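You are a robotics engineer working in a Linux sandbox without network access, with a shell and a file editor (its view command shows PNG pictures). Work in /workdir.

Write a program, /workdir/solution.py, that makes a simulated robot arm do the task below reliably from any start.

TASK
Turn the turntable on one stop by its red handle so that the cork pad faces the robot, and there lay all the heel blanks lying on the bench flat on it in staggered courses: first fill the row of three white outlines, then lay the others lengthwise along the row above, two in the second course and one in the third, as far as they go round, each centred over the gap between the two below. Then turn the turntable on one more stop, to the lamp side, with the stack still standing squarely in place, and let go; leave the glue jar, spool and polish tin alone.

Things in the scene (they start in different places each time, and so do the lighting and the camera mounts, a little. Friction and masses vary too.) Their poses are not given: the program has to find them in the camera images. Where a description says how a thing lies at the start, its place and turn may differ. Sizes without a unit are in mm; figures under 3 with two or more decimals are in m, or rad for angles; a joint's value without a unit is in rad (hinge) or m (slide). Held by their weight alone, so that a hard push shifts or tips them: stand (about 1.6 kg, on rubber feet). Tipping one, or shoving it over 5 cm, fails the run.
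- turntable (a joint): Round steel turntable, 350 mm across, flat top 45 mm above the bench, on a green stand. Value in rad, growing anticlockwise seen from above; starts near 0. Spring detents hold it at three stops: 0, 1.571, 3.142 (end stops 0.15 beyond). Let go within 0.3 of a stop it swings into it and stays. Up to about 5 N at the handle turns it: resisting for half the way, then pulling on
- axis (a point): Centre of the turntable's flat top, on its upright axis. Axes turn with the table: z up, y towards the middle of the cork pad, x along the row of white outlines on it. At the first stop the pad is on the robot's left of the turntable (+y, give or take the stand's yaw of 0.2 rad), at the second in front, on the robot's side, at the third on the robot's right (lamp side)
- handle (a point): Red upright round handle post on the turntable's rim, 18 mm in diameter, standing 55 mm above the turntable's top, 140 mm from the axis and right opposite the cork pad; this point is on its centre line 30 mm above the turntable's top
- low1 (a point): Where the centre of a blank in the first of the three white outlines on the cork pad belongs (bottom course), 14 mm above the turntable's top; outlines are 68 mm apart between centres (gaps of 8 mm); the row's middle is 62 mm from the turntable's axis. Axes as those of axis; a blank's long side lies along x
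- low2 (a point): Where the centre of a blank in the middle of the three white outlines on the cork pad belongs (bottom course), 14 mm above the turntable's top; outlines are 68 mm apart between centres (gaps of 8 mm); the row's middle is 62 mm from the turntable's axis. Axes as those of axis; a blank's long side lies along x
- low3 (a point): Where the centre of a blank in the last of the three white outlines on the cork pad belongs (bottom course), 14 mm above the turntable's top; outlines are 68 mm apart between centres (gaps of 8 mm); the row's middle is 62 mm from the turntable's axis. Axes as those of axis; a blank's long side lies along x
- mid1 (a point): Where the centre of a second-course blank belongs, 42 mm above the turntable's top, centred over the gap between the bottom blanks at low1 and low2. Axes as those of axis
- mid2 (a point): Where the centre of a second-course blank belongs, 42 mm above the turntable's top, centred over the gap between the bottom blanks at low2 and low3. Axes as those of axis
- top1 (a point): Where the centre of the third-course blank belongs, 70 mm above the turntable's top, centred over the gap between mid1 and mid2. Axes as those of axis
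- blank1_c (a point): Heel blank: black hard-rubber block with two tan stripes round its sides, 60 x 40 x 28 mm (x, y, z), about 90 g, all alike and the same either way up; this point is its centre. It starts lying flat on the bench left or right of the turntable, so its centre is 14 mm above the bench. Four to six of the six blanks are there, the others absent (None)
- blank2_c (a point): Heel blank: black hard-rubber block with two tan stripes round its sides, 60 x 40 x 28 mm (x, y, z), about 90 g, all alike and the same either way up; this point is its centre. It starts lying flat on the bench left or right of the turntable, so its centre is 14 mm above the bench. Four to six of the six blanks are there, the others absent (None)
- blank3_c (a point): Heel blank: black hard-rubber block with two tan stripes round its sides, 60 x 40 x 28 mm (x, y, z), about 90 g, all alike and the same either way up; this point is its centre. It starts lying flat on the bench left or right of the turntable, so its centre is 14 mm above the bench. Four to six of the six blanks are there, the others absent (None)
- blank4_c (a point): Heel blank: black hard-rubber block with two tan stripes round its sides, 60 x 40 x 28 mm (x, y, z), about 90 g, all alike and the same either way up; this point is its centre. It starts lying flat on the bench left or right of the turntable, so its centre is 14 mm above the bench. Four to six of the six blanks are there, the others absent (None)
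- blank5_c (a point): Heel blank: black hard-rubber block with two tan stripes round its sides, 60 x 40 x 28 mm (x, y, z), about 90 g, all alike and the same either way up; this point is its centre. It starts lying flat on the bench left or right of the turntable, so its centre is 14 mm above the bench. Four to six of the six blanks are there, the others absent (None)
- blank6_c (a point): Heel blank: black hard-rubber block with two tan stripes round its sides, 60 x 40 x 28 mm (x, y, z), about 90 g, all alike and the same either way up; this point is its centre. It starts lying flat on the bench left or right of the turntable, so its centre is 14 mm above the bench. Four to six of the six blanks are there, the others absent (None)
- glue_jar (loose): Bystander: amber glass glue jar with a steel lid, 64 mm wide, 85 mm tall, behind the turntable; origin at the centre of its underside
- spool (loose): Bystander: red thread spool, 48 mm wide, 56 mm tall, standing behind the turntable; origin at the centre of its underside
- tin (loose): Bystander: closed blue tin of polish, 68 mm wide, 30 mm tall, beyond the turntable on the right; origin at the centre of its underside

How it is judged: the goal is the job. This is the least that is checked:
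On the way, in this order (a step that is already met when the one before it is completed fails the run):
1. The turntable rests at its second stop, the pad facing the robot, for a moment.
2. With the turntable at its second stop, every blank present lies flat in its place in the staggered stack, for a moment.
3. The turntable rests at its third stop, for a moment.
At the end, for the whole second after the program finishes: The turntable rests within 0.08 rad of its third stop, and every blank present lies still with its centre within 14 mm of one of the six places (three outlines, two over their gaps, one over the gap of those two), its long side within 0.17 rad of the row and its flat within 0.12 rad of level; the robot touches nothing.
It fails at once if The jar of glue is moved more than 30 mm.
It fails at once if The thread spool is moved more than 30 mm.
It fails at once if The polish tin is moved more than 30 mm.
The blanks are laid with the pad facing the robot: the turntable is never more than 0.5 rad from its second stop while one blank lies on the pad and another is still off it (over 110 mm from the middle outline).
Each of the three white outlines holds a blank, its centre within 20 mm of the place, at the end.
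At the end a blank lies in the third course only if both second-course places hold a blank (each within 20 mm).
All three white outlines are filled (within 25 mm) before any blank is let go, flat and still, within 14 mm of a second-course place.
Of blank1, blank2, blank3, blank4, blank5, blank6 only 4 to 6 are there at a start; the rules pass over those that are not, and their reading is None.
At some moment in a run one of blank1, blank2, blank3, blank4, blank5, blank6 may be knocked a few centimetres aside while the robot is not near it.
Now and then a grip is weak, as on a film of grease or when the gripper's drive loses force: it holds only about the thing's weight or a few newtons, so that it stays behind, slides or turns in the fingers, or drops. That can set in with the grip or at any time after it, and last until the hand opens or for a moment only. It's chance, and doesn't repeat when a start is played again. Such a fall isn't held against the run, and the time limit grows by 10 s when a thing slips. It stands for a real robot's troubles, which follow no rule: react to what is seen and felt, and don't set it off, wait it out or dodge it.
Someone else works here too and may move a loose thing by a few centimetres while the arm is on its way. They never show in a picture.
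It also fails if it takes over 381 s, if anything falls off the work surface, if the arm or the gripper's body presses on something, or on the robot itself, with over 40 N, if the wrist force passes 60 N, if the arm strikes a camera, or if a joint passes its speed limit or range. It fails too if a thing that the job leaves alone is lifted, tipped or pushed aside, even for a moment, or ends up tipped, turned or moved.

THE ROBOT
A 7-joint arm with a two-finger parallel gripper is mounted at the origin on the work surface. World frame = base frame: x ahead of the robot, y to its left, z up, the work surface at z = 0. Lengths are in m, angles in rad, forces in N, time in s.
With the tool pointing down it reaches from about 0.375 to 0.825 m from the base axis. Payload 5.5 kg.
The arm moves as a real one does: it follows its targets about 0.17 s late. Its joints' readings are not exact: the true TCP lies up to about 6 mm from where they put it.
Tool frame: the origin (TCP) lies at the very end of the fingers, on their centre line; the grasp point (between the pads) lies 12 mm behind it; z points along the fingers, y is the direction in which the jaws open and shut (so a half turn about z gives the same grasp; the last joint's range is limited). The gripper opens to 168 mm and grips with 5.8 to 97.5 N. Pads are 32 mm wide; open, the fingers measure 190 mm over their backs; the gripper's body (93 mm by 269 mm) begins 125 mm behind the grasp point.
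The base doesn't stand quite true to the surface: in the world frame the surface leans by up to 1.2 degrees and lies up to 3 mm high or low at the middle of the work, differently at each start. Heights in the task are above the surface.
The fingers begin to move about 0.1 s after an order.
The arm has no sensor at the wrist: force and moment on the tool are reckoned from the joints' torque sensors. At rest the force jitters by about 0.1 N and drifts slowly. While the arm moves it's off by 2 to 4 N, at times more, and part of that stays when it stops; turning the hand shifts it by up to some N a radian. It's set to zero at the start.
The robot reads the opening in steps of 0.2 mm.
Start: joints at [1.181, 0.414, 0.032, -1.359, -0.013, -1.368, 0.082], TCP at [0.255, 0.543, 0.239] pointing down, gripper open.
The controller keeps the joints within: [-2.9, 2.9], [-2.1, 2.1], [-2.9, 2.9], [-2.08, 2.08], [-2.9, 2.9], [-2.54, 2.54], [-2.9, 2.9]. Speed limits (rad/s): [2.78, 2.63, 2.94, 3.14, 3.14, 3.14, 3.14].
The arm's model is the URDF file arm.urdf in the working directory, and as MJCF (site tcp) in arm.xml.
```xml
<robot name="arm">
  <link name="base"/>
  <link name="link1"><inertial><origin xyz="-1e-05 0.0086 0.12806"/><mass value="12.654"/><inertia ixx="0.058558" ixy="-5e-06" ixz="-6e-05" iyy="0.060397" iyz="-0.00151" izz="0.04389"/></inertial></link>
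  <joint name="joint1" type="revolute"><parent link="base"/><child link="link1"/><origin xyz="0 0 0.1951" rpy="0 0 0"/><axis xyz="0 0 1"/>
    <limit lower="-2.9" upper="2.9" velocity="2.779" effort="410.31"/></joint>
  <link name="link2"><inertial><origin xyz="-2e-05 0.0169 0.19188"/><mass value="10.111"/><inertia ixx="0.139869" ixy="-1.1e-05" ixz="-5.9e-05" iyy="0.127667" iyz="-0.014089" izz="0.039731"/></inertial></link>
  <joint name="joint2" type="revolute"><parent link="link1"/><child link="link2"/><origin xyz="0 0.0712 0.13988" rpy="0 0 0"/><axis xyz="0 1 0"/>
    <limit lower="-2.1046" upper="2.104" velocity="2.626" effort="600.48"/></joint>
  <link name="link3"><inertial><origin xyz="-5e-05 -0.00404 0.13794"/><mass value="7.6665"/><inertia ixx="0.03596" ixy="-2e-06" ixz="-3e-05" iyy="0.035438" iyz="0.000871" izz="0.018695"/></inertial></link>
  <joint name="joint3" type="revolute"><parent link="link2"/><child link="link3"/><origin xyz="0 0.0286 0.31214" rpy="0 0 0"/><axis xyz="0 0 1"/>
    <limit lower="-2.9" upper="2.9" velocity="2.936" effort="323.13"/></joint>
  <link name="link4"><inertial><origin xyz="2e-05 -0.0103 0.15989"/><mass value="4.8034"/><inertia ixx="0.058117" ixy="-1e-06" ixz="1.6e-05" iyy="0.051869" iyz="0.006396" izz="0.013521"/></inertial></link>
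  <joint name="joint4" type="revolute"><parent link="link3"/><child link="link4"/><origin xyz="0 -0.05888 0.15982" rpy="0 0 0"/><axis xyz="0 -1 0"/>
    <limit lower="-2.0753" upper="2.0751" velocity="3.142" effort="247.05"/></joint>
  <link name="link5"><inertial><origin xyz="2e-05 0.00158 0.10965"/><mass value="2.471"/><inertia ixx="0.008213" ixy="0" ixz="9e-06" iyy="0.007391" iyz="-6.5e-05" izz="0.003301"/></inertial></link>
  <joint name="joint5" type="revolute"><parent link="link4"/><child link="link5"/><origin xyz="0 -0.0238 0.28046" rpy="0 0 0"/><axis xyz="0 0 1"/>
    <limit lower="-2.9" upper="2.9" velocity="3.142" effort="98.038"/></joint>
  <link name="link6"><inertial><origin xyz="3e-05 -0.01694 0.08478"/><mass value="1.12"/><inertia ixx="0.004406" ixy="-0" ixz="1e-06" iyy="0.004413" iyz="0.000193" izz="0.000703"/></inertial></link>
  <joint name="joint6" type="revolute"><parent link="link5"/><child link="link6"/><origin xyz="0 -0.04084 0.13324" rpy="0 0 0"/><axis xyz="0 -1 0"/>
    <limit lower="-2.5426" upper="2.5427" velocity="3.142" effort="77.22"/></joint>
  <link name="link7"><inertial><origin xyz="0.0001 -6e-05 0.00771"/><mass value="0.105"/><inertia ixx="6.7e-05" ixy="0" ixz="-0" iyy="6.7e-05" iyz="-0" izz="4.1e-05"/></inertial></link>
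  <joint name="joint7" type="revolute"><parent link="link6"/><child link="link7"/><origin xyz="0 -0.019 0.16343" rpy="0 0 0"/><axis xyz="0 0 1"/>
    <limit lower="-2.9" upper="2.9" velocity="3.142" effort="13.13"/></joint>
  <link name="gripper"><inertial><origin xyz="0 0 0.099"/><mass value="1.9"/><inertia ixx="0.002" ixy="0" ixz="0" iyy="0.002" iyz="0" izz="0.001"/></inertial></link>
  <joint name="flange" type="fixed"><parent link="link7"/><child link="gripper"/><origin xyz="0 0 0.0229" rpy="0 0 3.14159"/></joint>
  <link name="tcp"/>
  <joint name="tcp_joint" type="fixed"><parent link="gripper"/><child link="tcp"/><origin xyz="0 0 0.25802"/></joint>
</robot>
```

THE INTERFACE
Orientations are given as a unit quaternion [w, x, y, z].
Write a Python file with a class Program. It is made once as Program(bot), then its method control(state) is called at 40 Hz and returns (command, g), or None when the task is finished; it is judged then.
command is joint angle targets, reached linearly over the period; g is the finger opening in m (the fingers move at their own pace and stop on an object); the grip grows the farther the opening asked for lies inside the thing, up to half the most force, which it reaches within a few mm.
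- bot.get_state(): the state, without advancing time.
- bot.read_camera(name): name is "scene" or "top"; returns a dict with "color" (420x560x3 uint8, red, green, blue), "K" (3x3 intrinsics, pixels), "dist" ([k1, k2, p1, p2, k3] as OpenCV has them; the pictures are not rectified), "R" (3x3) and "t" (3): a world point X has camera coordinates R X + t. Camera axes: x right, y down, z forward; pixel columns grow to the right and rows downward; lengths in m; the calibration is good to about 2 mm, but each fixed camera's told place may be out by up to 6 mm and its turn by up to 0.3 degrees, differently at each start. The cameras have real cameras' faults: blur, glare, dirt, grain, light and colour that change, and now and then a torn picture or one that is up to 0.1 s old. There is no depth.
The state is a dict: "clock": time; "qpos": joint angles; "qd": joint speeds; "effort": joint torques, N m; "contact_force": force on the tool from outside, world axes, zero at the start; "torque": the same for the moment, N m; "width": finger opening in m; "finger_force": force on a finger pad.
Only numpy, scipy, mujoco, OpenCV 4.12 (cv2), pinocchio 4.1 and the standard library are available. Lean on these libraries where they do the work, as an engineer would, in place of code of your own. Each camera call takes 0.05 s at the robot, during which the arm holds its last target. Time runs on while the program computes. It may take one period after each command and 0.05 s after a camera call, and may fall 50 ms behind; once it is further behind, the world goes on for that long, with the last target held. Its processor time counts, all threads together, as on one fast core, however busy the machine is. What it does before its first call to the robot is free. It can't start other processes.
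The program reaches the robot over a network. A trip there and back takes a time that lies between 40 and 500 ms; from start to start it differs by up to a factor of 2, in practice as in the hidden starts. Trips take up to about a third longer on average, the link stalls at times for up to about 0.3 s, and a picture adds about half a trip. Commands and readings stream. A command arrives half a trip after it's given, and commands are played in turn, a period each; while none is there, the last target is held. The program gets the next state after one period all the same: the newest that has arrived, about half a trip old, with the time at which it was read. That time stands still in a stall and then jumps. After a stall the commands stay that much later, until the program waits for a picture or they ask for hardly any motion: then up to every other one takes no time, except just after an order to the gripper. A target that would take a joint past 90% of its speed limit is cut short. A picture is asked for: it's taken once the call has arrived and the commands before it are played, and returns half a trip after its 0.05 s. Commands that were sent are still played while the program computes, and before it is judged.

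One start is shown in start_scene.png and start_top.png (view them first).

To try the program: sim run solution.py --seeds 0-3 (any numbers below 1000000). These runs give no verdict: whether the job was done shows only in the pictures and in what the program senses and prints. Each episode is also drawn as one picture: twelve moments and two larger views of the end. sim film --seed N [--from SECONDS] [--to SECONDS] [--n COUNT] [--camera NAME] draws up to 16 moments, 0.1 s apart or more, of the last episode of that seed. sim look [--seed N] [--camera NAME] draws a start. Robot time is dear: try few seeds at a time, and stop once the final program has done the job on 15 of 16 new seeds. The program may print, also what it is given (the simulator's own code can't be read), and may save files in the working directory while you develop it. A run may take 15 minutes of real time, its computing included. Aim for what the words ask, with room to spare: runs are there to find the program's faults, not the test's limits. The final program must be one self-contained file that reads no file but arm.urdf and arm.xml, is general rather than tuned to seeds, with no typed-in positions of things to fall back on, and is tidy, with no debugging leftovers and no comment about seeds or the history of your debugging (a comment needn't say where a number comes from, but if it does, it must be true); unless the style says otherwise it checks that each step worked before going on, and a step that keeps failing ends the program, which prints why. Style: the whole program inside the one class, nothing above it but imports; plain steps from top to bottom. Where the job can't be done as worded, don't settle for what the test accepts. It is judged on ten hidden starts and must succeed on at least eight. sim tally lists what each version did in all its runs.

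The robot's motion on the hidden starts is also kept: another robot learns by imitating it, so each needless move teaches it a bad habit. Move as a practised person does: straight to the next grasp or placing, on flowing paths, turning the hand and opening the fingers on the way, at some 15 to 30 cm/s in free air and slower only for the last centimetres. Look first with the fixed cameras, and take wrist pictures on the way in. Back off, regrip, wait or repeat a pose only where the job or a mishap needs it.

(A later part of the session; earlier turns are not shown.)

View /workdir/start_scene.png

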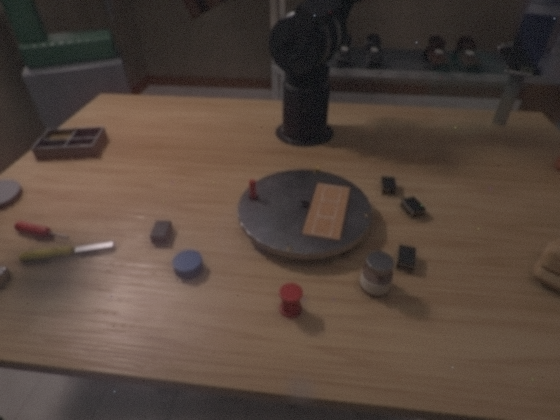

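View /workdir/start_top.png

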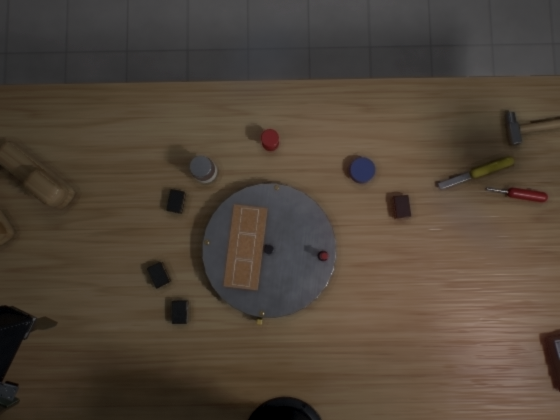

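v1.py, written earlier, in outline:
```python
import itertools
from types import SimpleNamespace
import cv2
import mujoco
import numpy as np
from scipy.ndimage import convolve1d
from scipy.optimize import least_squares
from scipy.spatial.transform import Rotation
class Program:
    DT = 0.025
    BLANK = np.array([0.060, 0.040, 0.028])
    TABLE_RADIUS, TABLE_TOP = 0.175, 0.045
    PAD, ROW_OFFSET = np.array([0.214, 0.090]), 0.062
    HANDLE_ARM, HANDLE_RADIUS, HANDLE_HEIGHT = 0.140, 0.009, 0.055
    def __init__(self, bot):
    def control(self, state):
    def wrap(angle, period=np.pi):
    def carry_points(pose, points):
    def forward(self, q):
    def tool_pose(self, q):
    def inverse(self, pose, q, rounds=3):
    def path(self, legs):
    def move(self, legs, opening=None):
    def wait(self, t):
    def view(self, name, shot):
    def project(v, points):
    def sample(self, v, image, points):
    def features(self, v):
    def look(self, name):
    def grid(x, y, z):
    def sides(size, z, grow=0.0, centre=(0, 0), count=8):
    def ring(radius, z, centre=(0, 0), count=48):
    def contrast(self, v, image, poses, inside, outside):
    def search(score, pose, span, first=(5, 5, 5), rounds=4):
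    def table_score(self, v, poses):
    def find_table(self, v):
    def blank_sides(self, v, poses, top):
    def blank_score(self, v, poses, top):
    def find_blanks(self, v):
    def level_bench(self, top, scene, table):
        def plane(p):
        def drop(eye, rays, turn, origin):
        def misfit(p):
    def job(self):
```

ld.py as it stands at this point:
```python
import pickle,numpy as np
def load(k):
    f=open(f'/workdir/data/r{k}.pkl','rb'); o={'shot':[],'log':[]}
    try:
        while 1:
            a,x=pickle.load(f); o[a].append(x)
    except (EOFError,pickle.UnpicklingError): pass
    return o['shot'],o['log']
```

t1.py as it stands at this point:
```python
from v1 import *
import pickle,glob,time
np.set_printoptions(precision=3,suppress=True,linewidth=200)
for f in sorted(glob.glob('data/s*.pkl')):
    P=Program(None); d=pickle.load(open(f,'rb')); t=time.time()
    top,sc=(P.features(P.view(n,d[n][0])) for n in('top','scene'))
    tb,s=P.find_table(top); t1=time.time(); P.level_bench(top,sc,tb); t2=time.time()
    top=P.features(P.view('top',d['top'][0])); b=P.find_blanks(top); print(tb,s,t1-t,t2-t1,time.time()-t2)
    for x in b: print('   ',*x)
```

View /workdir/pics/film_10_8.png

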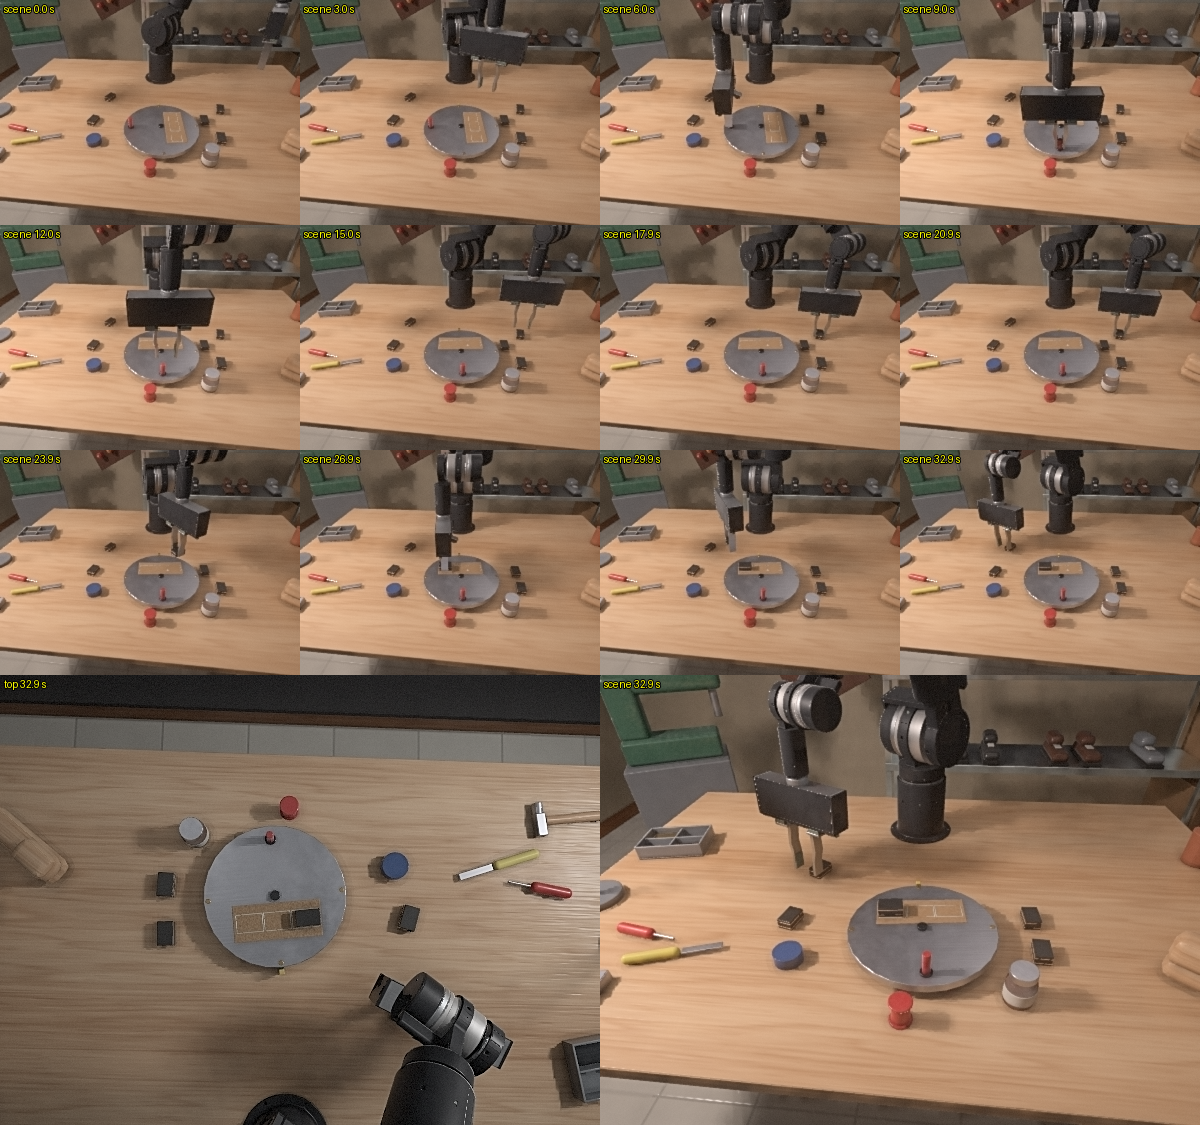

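```bash
cd /workdir; sim film --seed 8 --from 32.3 --to 32.9 --n 4 --camera top; cat > r1.py <<'E'
from v1 import *
np.set_printoptions(precision=3,suppress=True,linewidth=200)
P=Program(None)
for z in (.011,.056,.11):
  for q3 in (-1.2,-.9,-.6,-.3,0,.3,.6,.9,1.2):
    q=np.array([0,.414,0,-1.359,0,-1.368,0]); r=.6
    for a in np.linspace(0,q3,20): q[2]=a; q=P.inverse(np.array([r,0,z,0]),q,5)
    while q[3]>-2.06: r-=.002; q=P.inverse(np.array([r,0,z,0]),q,5)
    print(z,q3,round(r,3),q)
E
python r1.py; cat > sh.py <<'E'
from ld import *; import cv2,sys
sh,lg=load(sys.argv[1]); ims=[]
for i in map(int,sys.argv[2].split(',')):
    im=sh[i]['shot']['color'][...,::-1].astype('f'); im=(im*120/im[150:330,150:400].mean()).clip(0,255).astype('uint8')
    im=im[60:360,90:490]; im=cv2.resize(im,None,fx=1.65,fy=1.65,interpolation=cv2.INTER_CUBIC); cv2.putText(im,str(i),(5,20),0,.7,(0,255,255),2); ims.append(im)
while len(ims)%3: ims.append(ims[0]*0)
cv2.imwrite('a.png',np.vstack([np.hstack(ims[i:i+3]) for i in range(0,len(ims),3)]))
E
python sh.py 0.5815 2,3,4,5,8,9,10,11,12,13,14,15
```

View /workdir/a.png

```text
picture: /workdir/pics/part_1_8.png
0.011 -1.2 0.324 [ 0.916  0.934 -1.2   -2.061  1.094 -1.004 -0.88 ]
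0.011 -0.9 0.346 [ 0.807  0.658 -0.9   -2.061  0.744 -0.785 -0.555]
0.011 -0.6 0.376 [ 0.601  0.502 -0.6   -2.062  0.434 -0.702 -0.28 ]
0.011 -0.3 0.41 [ 0.353  0.422 -0.3   -2.061  0.192 -0.685 -0.072]
0.011 0 0.444 [ 0.096  0.383  0.    -2.062  0.    -0.697  0.096]
0.011 0.3 0.478 [-0.155  0.377  0.3   -2.061 -0.165 -0.726  0.249]
0.011 0.6 0.51 [-0.394  0.399  0.6   -2.061 -0.32  -0.772  0.402]
0.011 0.9 0.538 [-0.617  0.455  0.9   -2.062 -0.479 -0.844  0.563]
0.011 1.2 0.562 [-0.815  0.57   1.2   -2.061 -0.658 -0.965  0.738]
0.056 -1.2 0.314 [ 0.999  0.749 -1.2   -2.061  0.875 -0.974 -0.676]
0.056 -0.9 0.338 [ 0.868  0.499 -0.9   -2.063  0.534 -0.827 -0.349]
0.056 -0.6 0.366 [ 0.634  0.37  -0.6   -2.064  0.292 -0.789 -0.142]
0.056 -0.3 0.398 [ 0.367  0.31  -0.3   -2.06   0.127 -0.789 -0.01 ]
0.056 0 0.428 [ 0.1    0.278  0.    -2.065  0.    -0.799  0.1  ]
0.056 0.3 0.46 [-0.158  0.273  0.3   -2.065 -0.109 -0.819  0.206]
0.056 0.6 0.492 [-0.403  0.292  0.6   -2.061 -0.218 -0.849  0.323]
0.056 0.9 0.52 [-0.631  0.337  0.9   -2.06  -0.338 -0.895  0.457]
0.056 1.2 0.544 [-0.835  0.428  1.2   -2.06  -0.487 -0.976  0.62 ]
0.11 -1.2 0.298 [ 1.17   0.48  -1.2   -2.065  0.55  -0.967 -0.323]
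0.11 -0.9 0.322 [ 0.975  0.285 -0.9   -2.064  0.281 -0.917 -0.079]
0.11 -0.6 0.346 [ 0.692  0.202 -0.6   -2.065  0.143 -0.915  0.013]
0.11 -0.3 0.374 [ 0.394  0.165 -0.3   -2.063  0.061 -0.921  0.061]
0.11 0 0.404 [ 0.106  0.149  0.    -2.063  0.    -0.93   0.106]
0.11 0.3 0.434 [-0.166  0.145  0.3   -2.064 -0.053 -0.94   0.162]
0.11 0.6 0.464 [-0.422  0.156  0.6   -2.062 -0.108 -0.953  0.235]
0.11 0.9 0.49 [-0.662  0.181  0.9   -2.063 -0.172 -0.972  0.328]
0.11 1.2 0.514 [-0.88   0.241  1.2   -2.061 -0.266 -1.008  0.455]
```

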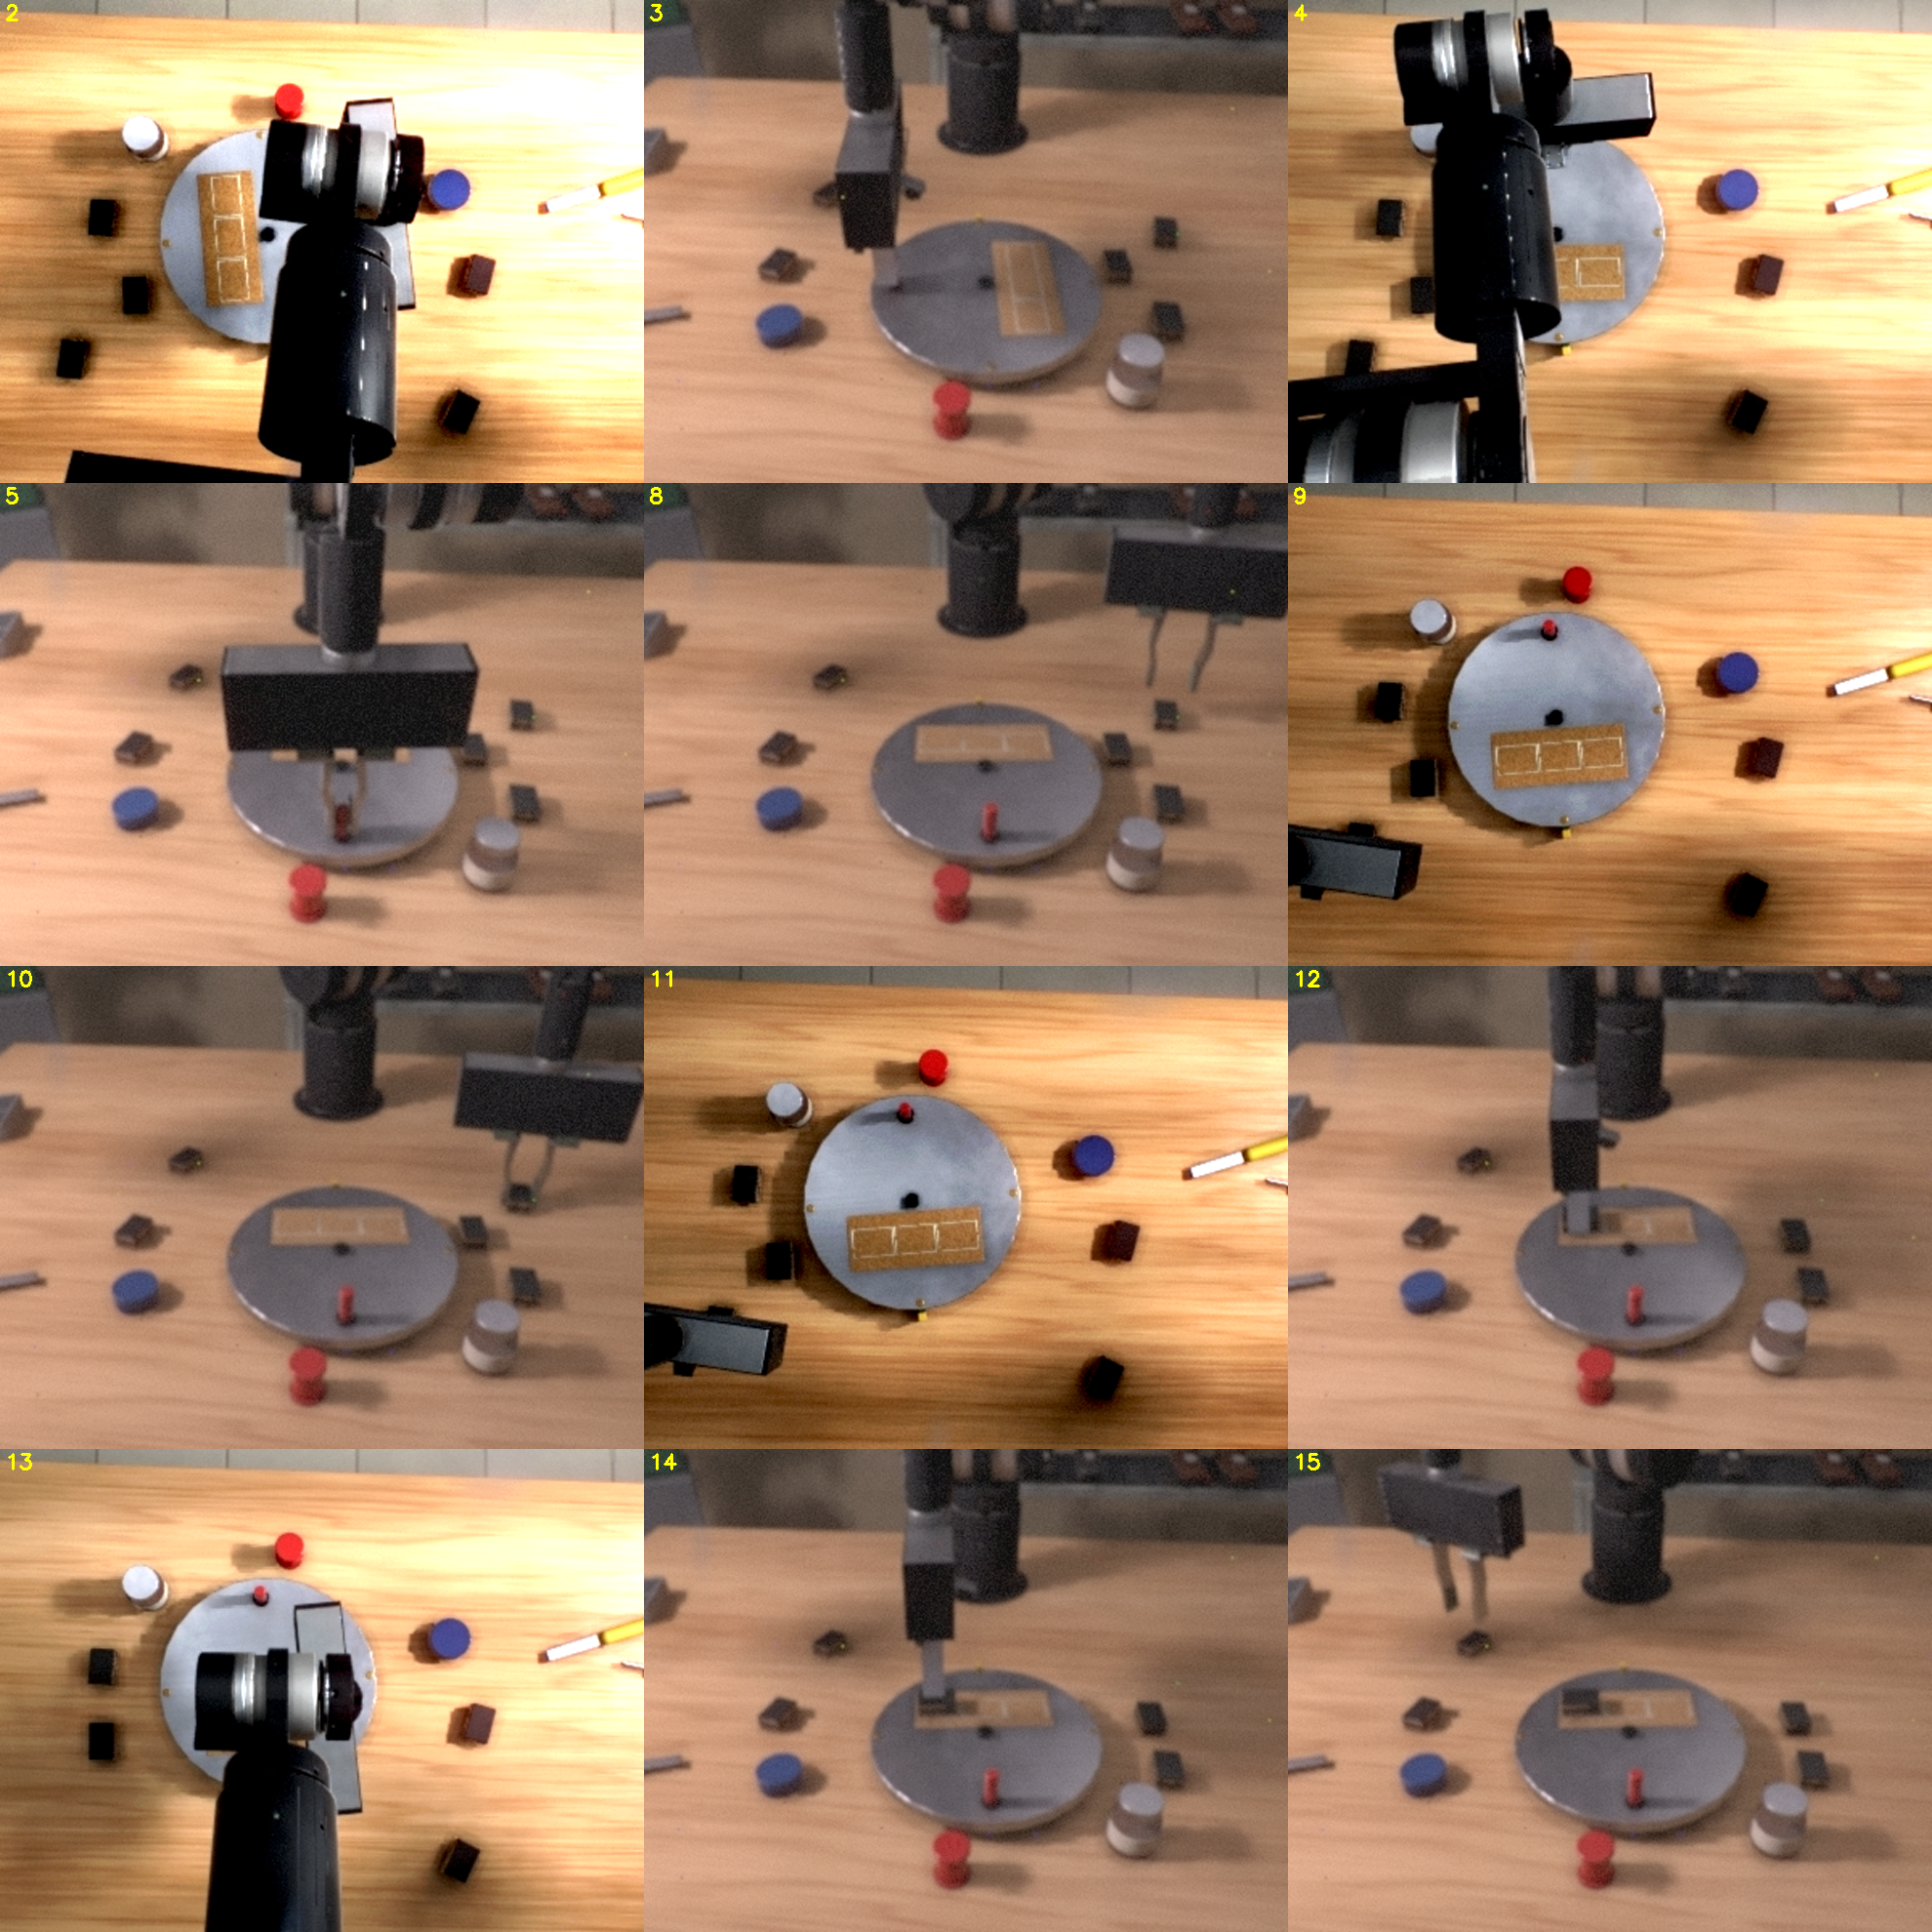

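View /workdir/pics/part_1_8.png

```bash
cd /workdir; sim film --seed 2 --from 11.7 --to 12.3 --n 6; sim film --seed 8 --from 32.4 --to 32.9 --n 4
```

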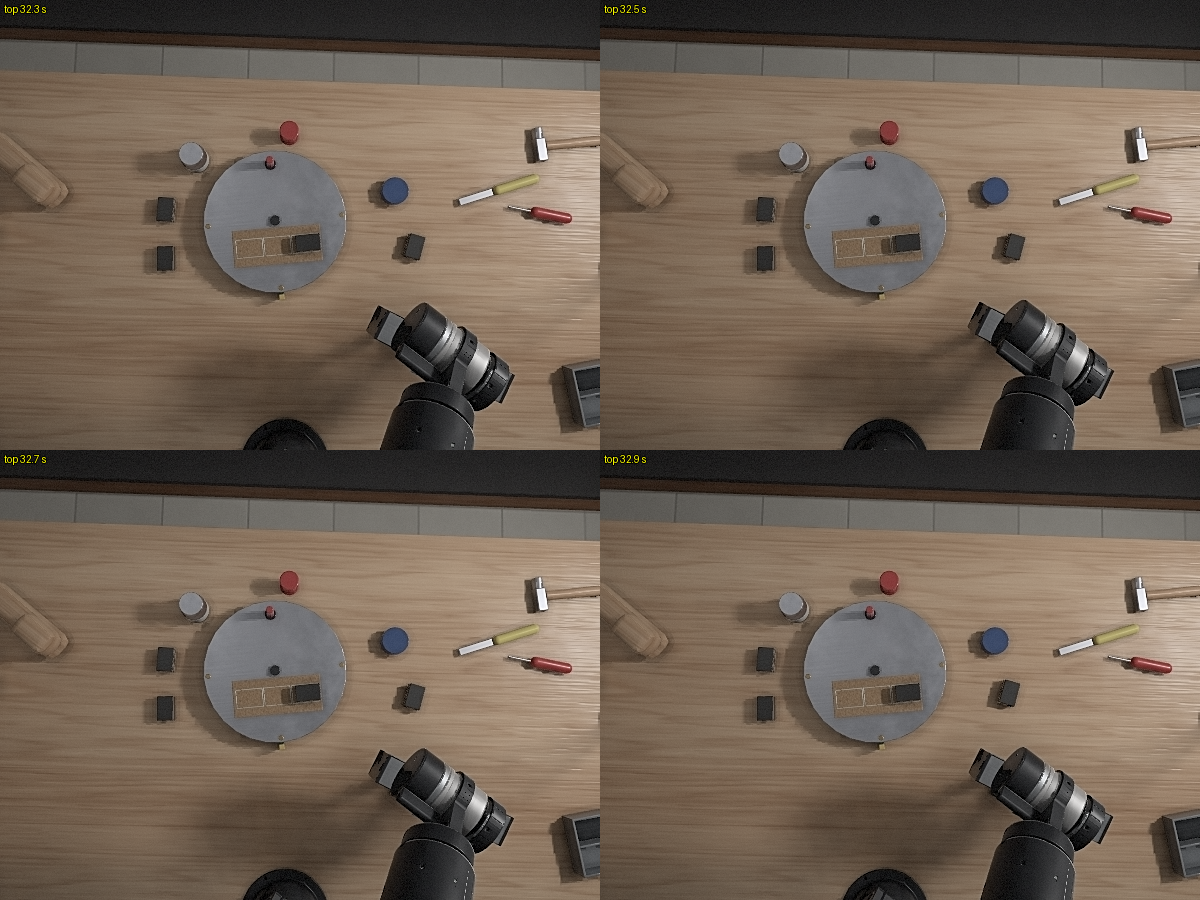

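```text
picture: /workdir/pics/part_2_2.png
picture: /workdir/pics/part_3_8.png
```

```bash
cd /workdir; cat > t2.py <<'E'
from v1 import *
import pickle,glob,time
np.set_printoptions(precision=1,suppress=True,linewidth=200)
def sil(P,v,f,poses,base,d=.004):
    n=np.array([[0,1,0],[0,-1,0],[1,0,0],[-1,0,0.]])
    N=P.carry_points(poses*[0,0,1],n)
    facing=np.repeat((N[...,:2]*(v.eye[:2]-poses[:,None,:2])).sum(-1)>0,8,1)
    o=[]
    for g in(-d,d):
        p=P.carry_points(poses,P.sides(P.BLANK,base+.028,g)); p[...,2]-=.028*facing
        o.append(P.sample(v,f,p))
    c=(o[0]-o[1]).reshape(len(poses),4,-1).mean(-1)
    return c
res={}
for f in sorted(glob.glob('data/s*.pkl')):
    P=Program(None); d=pickle.load(open(f,'rb'))
    top,sc=(P.features(P.view(n,d[n][0])) for n in('top','scene'))
    tb,s=P.find_table(top); P.level_bench(top,sc,tb)
    top=P.features(P.view('top',d['top'][0])); B=[p for p,c,s in P.find_blanks(top) if c[0]>.2]
    for k in range(4):
        v=P.features(P.view('scene',d['scene'][k]))
        L=np.log(v.colour+.15*v.colour.mean())
        for nm,F in dict(rub=v.rubber,R=-L[...,0],RG=-L[...,0]-L[...,1],mix=-L[...,0]-L[...,1]+.8*L[...,2],mix2=-L[...,0]-L[...,1]+1.2*L[...,2]).items():
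            for b in B:
                p,s=P.search(lambda p:np.sqrt(np.maximum(sil(P,v,F,p,0),0)+.02).sum(1),b+[.0007,.0007,.01],(.015,.015,.3),(9,9,5))
                res.setdefault(nm,[]).append(np.r_[(p-b)*1000,sil(P,v,F,p[None],0).min(),b[1]])
                if k==0 and nm=='mix': print(b*1000,(p-b)*1000,sil(P,v,F,p[None],0)*100)
for k,r in res.items():
    r=np.array(r); print(k,r.mean(0)[:3],r.std(0)[:3],abs(r).max(0)[:3],r[:,3].min())
E
python t2.py
```

```text
level 55 [  5.5 -20.1   0.   -2.1   0.3  -0.1   2.8   1.2   1.3] [ 0.  0. -0.]
[ 563.4  275.7 -366.5] [ 2.6 -1.8 76. ] [[42.3 31.9 20.9 39.2]]
[ 513.6 -260.4  -25.1] [ 3.2  3.5 84.4] [[10.  41.8 17.7 28.6]]
[339.9 253.9 286.9] [ 5.  -1.4 22. ] [[38.1 20.  19.3 31.4]]
[ 416.8 -329.3  -96.3] [3.5 2.1 0.4] [[12.7 38.6 14.9 28.9]]
[ 551.7 -342.8 -515.2] [  5.1   4.3 -23.6] [[13.1 34.8 20.6 34.3]]
level 52 [ 17.5 -10.2   0.3   1.2   1.   -1.6   1.4  -0.8   3.2] [ 0.  0. -0.]
[ 535.   277.6 -199. ] [  4.1  -0.4 -28.4] [[45.2 49.1 22.8  6.5]]
[ 375.7 -269.  -199. ] [   7.1    7.1 -106.4] [[ 8.6 41.7 15.4 33.5]]
[ 607.4 -323.  -131.9] [  3.9   9.3 119.2] [[17.9 45.  26.3 33.2]]
[444.6 294.  -88. ] [ 14.2  -2.  286. ] [[38.6 30.   5.4 30.6]]
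[426.4 222.1  46.1] [  4.1  -0.6 100. ] [[44.1 13.  20.3 36.1]]
level 43 [ 0.5 19.4 -0.9 -2.  -3.7  0.1 -7.1  3.8 -3.3] [ 0. -0. -0.]
[ 317.6  314.4 -104.7] [  2.5   0.7 -45.2] [[57.7 23.  23.9 29.9]]
[491.6 267.3  41.9] [ 2.1 -1.2 60.4] [[55.6 24.6 32.1 36.5]]
[ 636.4  318.8 -303.7] [ 1.8 -0.1  0.4] [[64.8 44.9 37.4 45.8]]
[ 571.3 -260.9   25.1] [ 1.1 -1.8 34. ] [[47.8 43.3 25.4 28.7]]
[ 445.3 -344.9 -548.7] [   9.1    3.6 -467.6] [[18.1 18.1 37.5 54.9]]
level 55 [13.5 -1.6  1.3  4.2  0.9 -1.5 -1.4 -7.1  1.5] [-0. -0.  0.]
[ 312.6 -306.4 -286.9] [  5.9   1.7 -65.6] [[17.2 47.4 19.  40.3]]
[338.  326.4  79.6] [  3.4   2.  394. ] [[30.  19.4 24.1 34.9]]
[433.  306.1  41.9] [  2.  -2. 100.] [[42.5 24.4 22.6 21.2]]
[ 589.9 -245.2  460.8] [ 2.7  0.5 24.4] [[45.1 61.1 38.2 40.7]]
level 43 [20.1  6.2 -0.  -0.1 -4.1 -1.2 -4.4 -0.9 -1.4] [ 0. -0. -0.]
[411.6 273.5  62.8] [ 4.4  3.5 58. ] [[53.4 29.  20.1 42.4]]
[ 545.2 -346.4 -270.2] [   0.7    1.8 -135.2] [[26.4 22.2 49.7 32.6]]
[ 453.  -244.3  236.7] [  2.4   1.8 126.4] [[48.9 61.  28.4 29.7]]
[ 381.8 -338.  -548.7] [   6.7    5.  -477.2] [[20.7 22.7 37.1 55.4]]
level 46 [ 1.4 16.8  0.8  4.2 -3.   0.5 -1.2 -4.7 -0.3] [-0. -0. -0.]
[402.  369.2 -88. ] [ 3.7  0.7 70. ] [[50.1 27.4 22.7 39.1]]
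[577.2 331.1 435.6] [ 4.3  1.8 65.2] [[50.9 21.6 39.9 51.7]]
[ 445.9 -277.6 -245. ] [   5.9   -1.  -102.8] [[18.9 37.1 23.9 47.4]]
[437.6 276.6  46.1] [  5.   -3.6 102.4] [[57.9 15.8 22.9 41. ]]
[ 404.  -359.   278.6] [ -0.5  -5.3 202. ] [[45.  51.8 21.7 21.3]]
[ 624.5 -302.8 -190.6] [-0.2 -1.9 94. ] [[28.4 46.2 47.6 28.6]]
level 53 [ 4.8 13.4 -0.2  0.4  1.6 -1.  -1.5  0.5 -0.9] [0. 0. 0.]
[ 327.7  306.7 -245. ] [-0.3 -0.1 -9.2] [[36.5 41.3 11.7 26.3]]
[ 341.2 -301.  -435.6] [ 4.6  1.5 10. ] [[22.2 43.8 18.5 37.4]]
[425.6 321.6 270.2] [  2.8  -0.8 100. ] [[45.4 24.9 27.1 27. ]]
[ 632.3 -291.6   16.8] [ 3.6  1.6 -4.4] [[17.3 73.6 25.5 55.7]]
[ 635.7  317.2 -366.5] [  4.5   1.6 -26. ] [[31.6 74.9  3.7 54.6]]
level 35 [11.1 -9.   0.7  2.4  2.7 -1.5  2.1 -3.9  2.5] [-0.  0.  0.]
[ 388.6  250.4 -219.9] [ 0.6  2.2 19.6] [[46.5 51.6 22.2 27.3]]
[ 494.8 -237.9   79.6] [-0.4  3.6 90.4] [[27.2 58.4 45.6 31. ]]
[499.4 223.6 157.1] [2.  1.7 5.2] [[41.7 32.5 22.5 32.9]]
[ 550.  -351.4  261.8] [ 1.7  2.2 31.6] [[23.4 75.2 35.3 39.1]]
[ 630.8  236.3 -173.8] [ 1.5  1.1 19.6] [[37.  19.9 26.  36.5]]
rub [ 3.7  0.2 17.1] [  4.6   3.3 208.4] [ 20.4  14.4 497.2] -0.09492462873458862
R [3.5 0.9 0.7] [  2.6   2.8 164. ] [ 16.9   9.3 477.2] -0.025303006172180176
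RG [ 3.3  1.  -2.4] [  2.7   2.9 164.6] [ 15.7   9.3 477.2] -0.16952651739120483
mix [3.5 1.  8.2] [  2.9   2.7 154.1] [ 17.1   9.3 477.2] 0.034805119037628174
mix2 [ 3.9  0.8 17.4] [  3.2   2.7 165.4] [ 17.4  10.3 497.2] 0.013957858085632324
```

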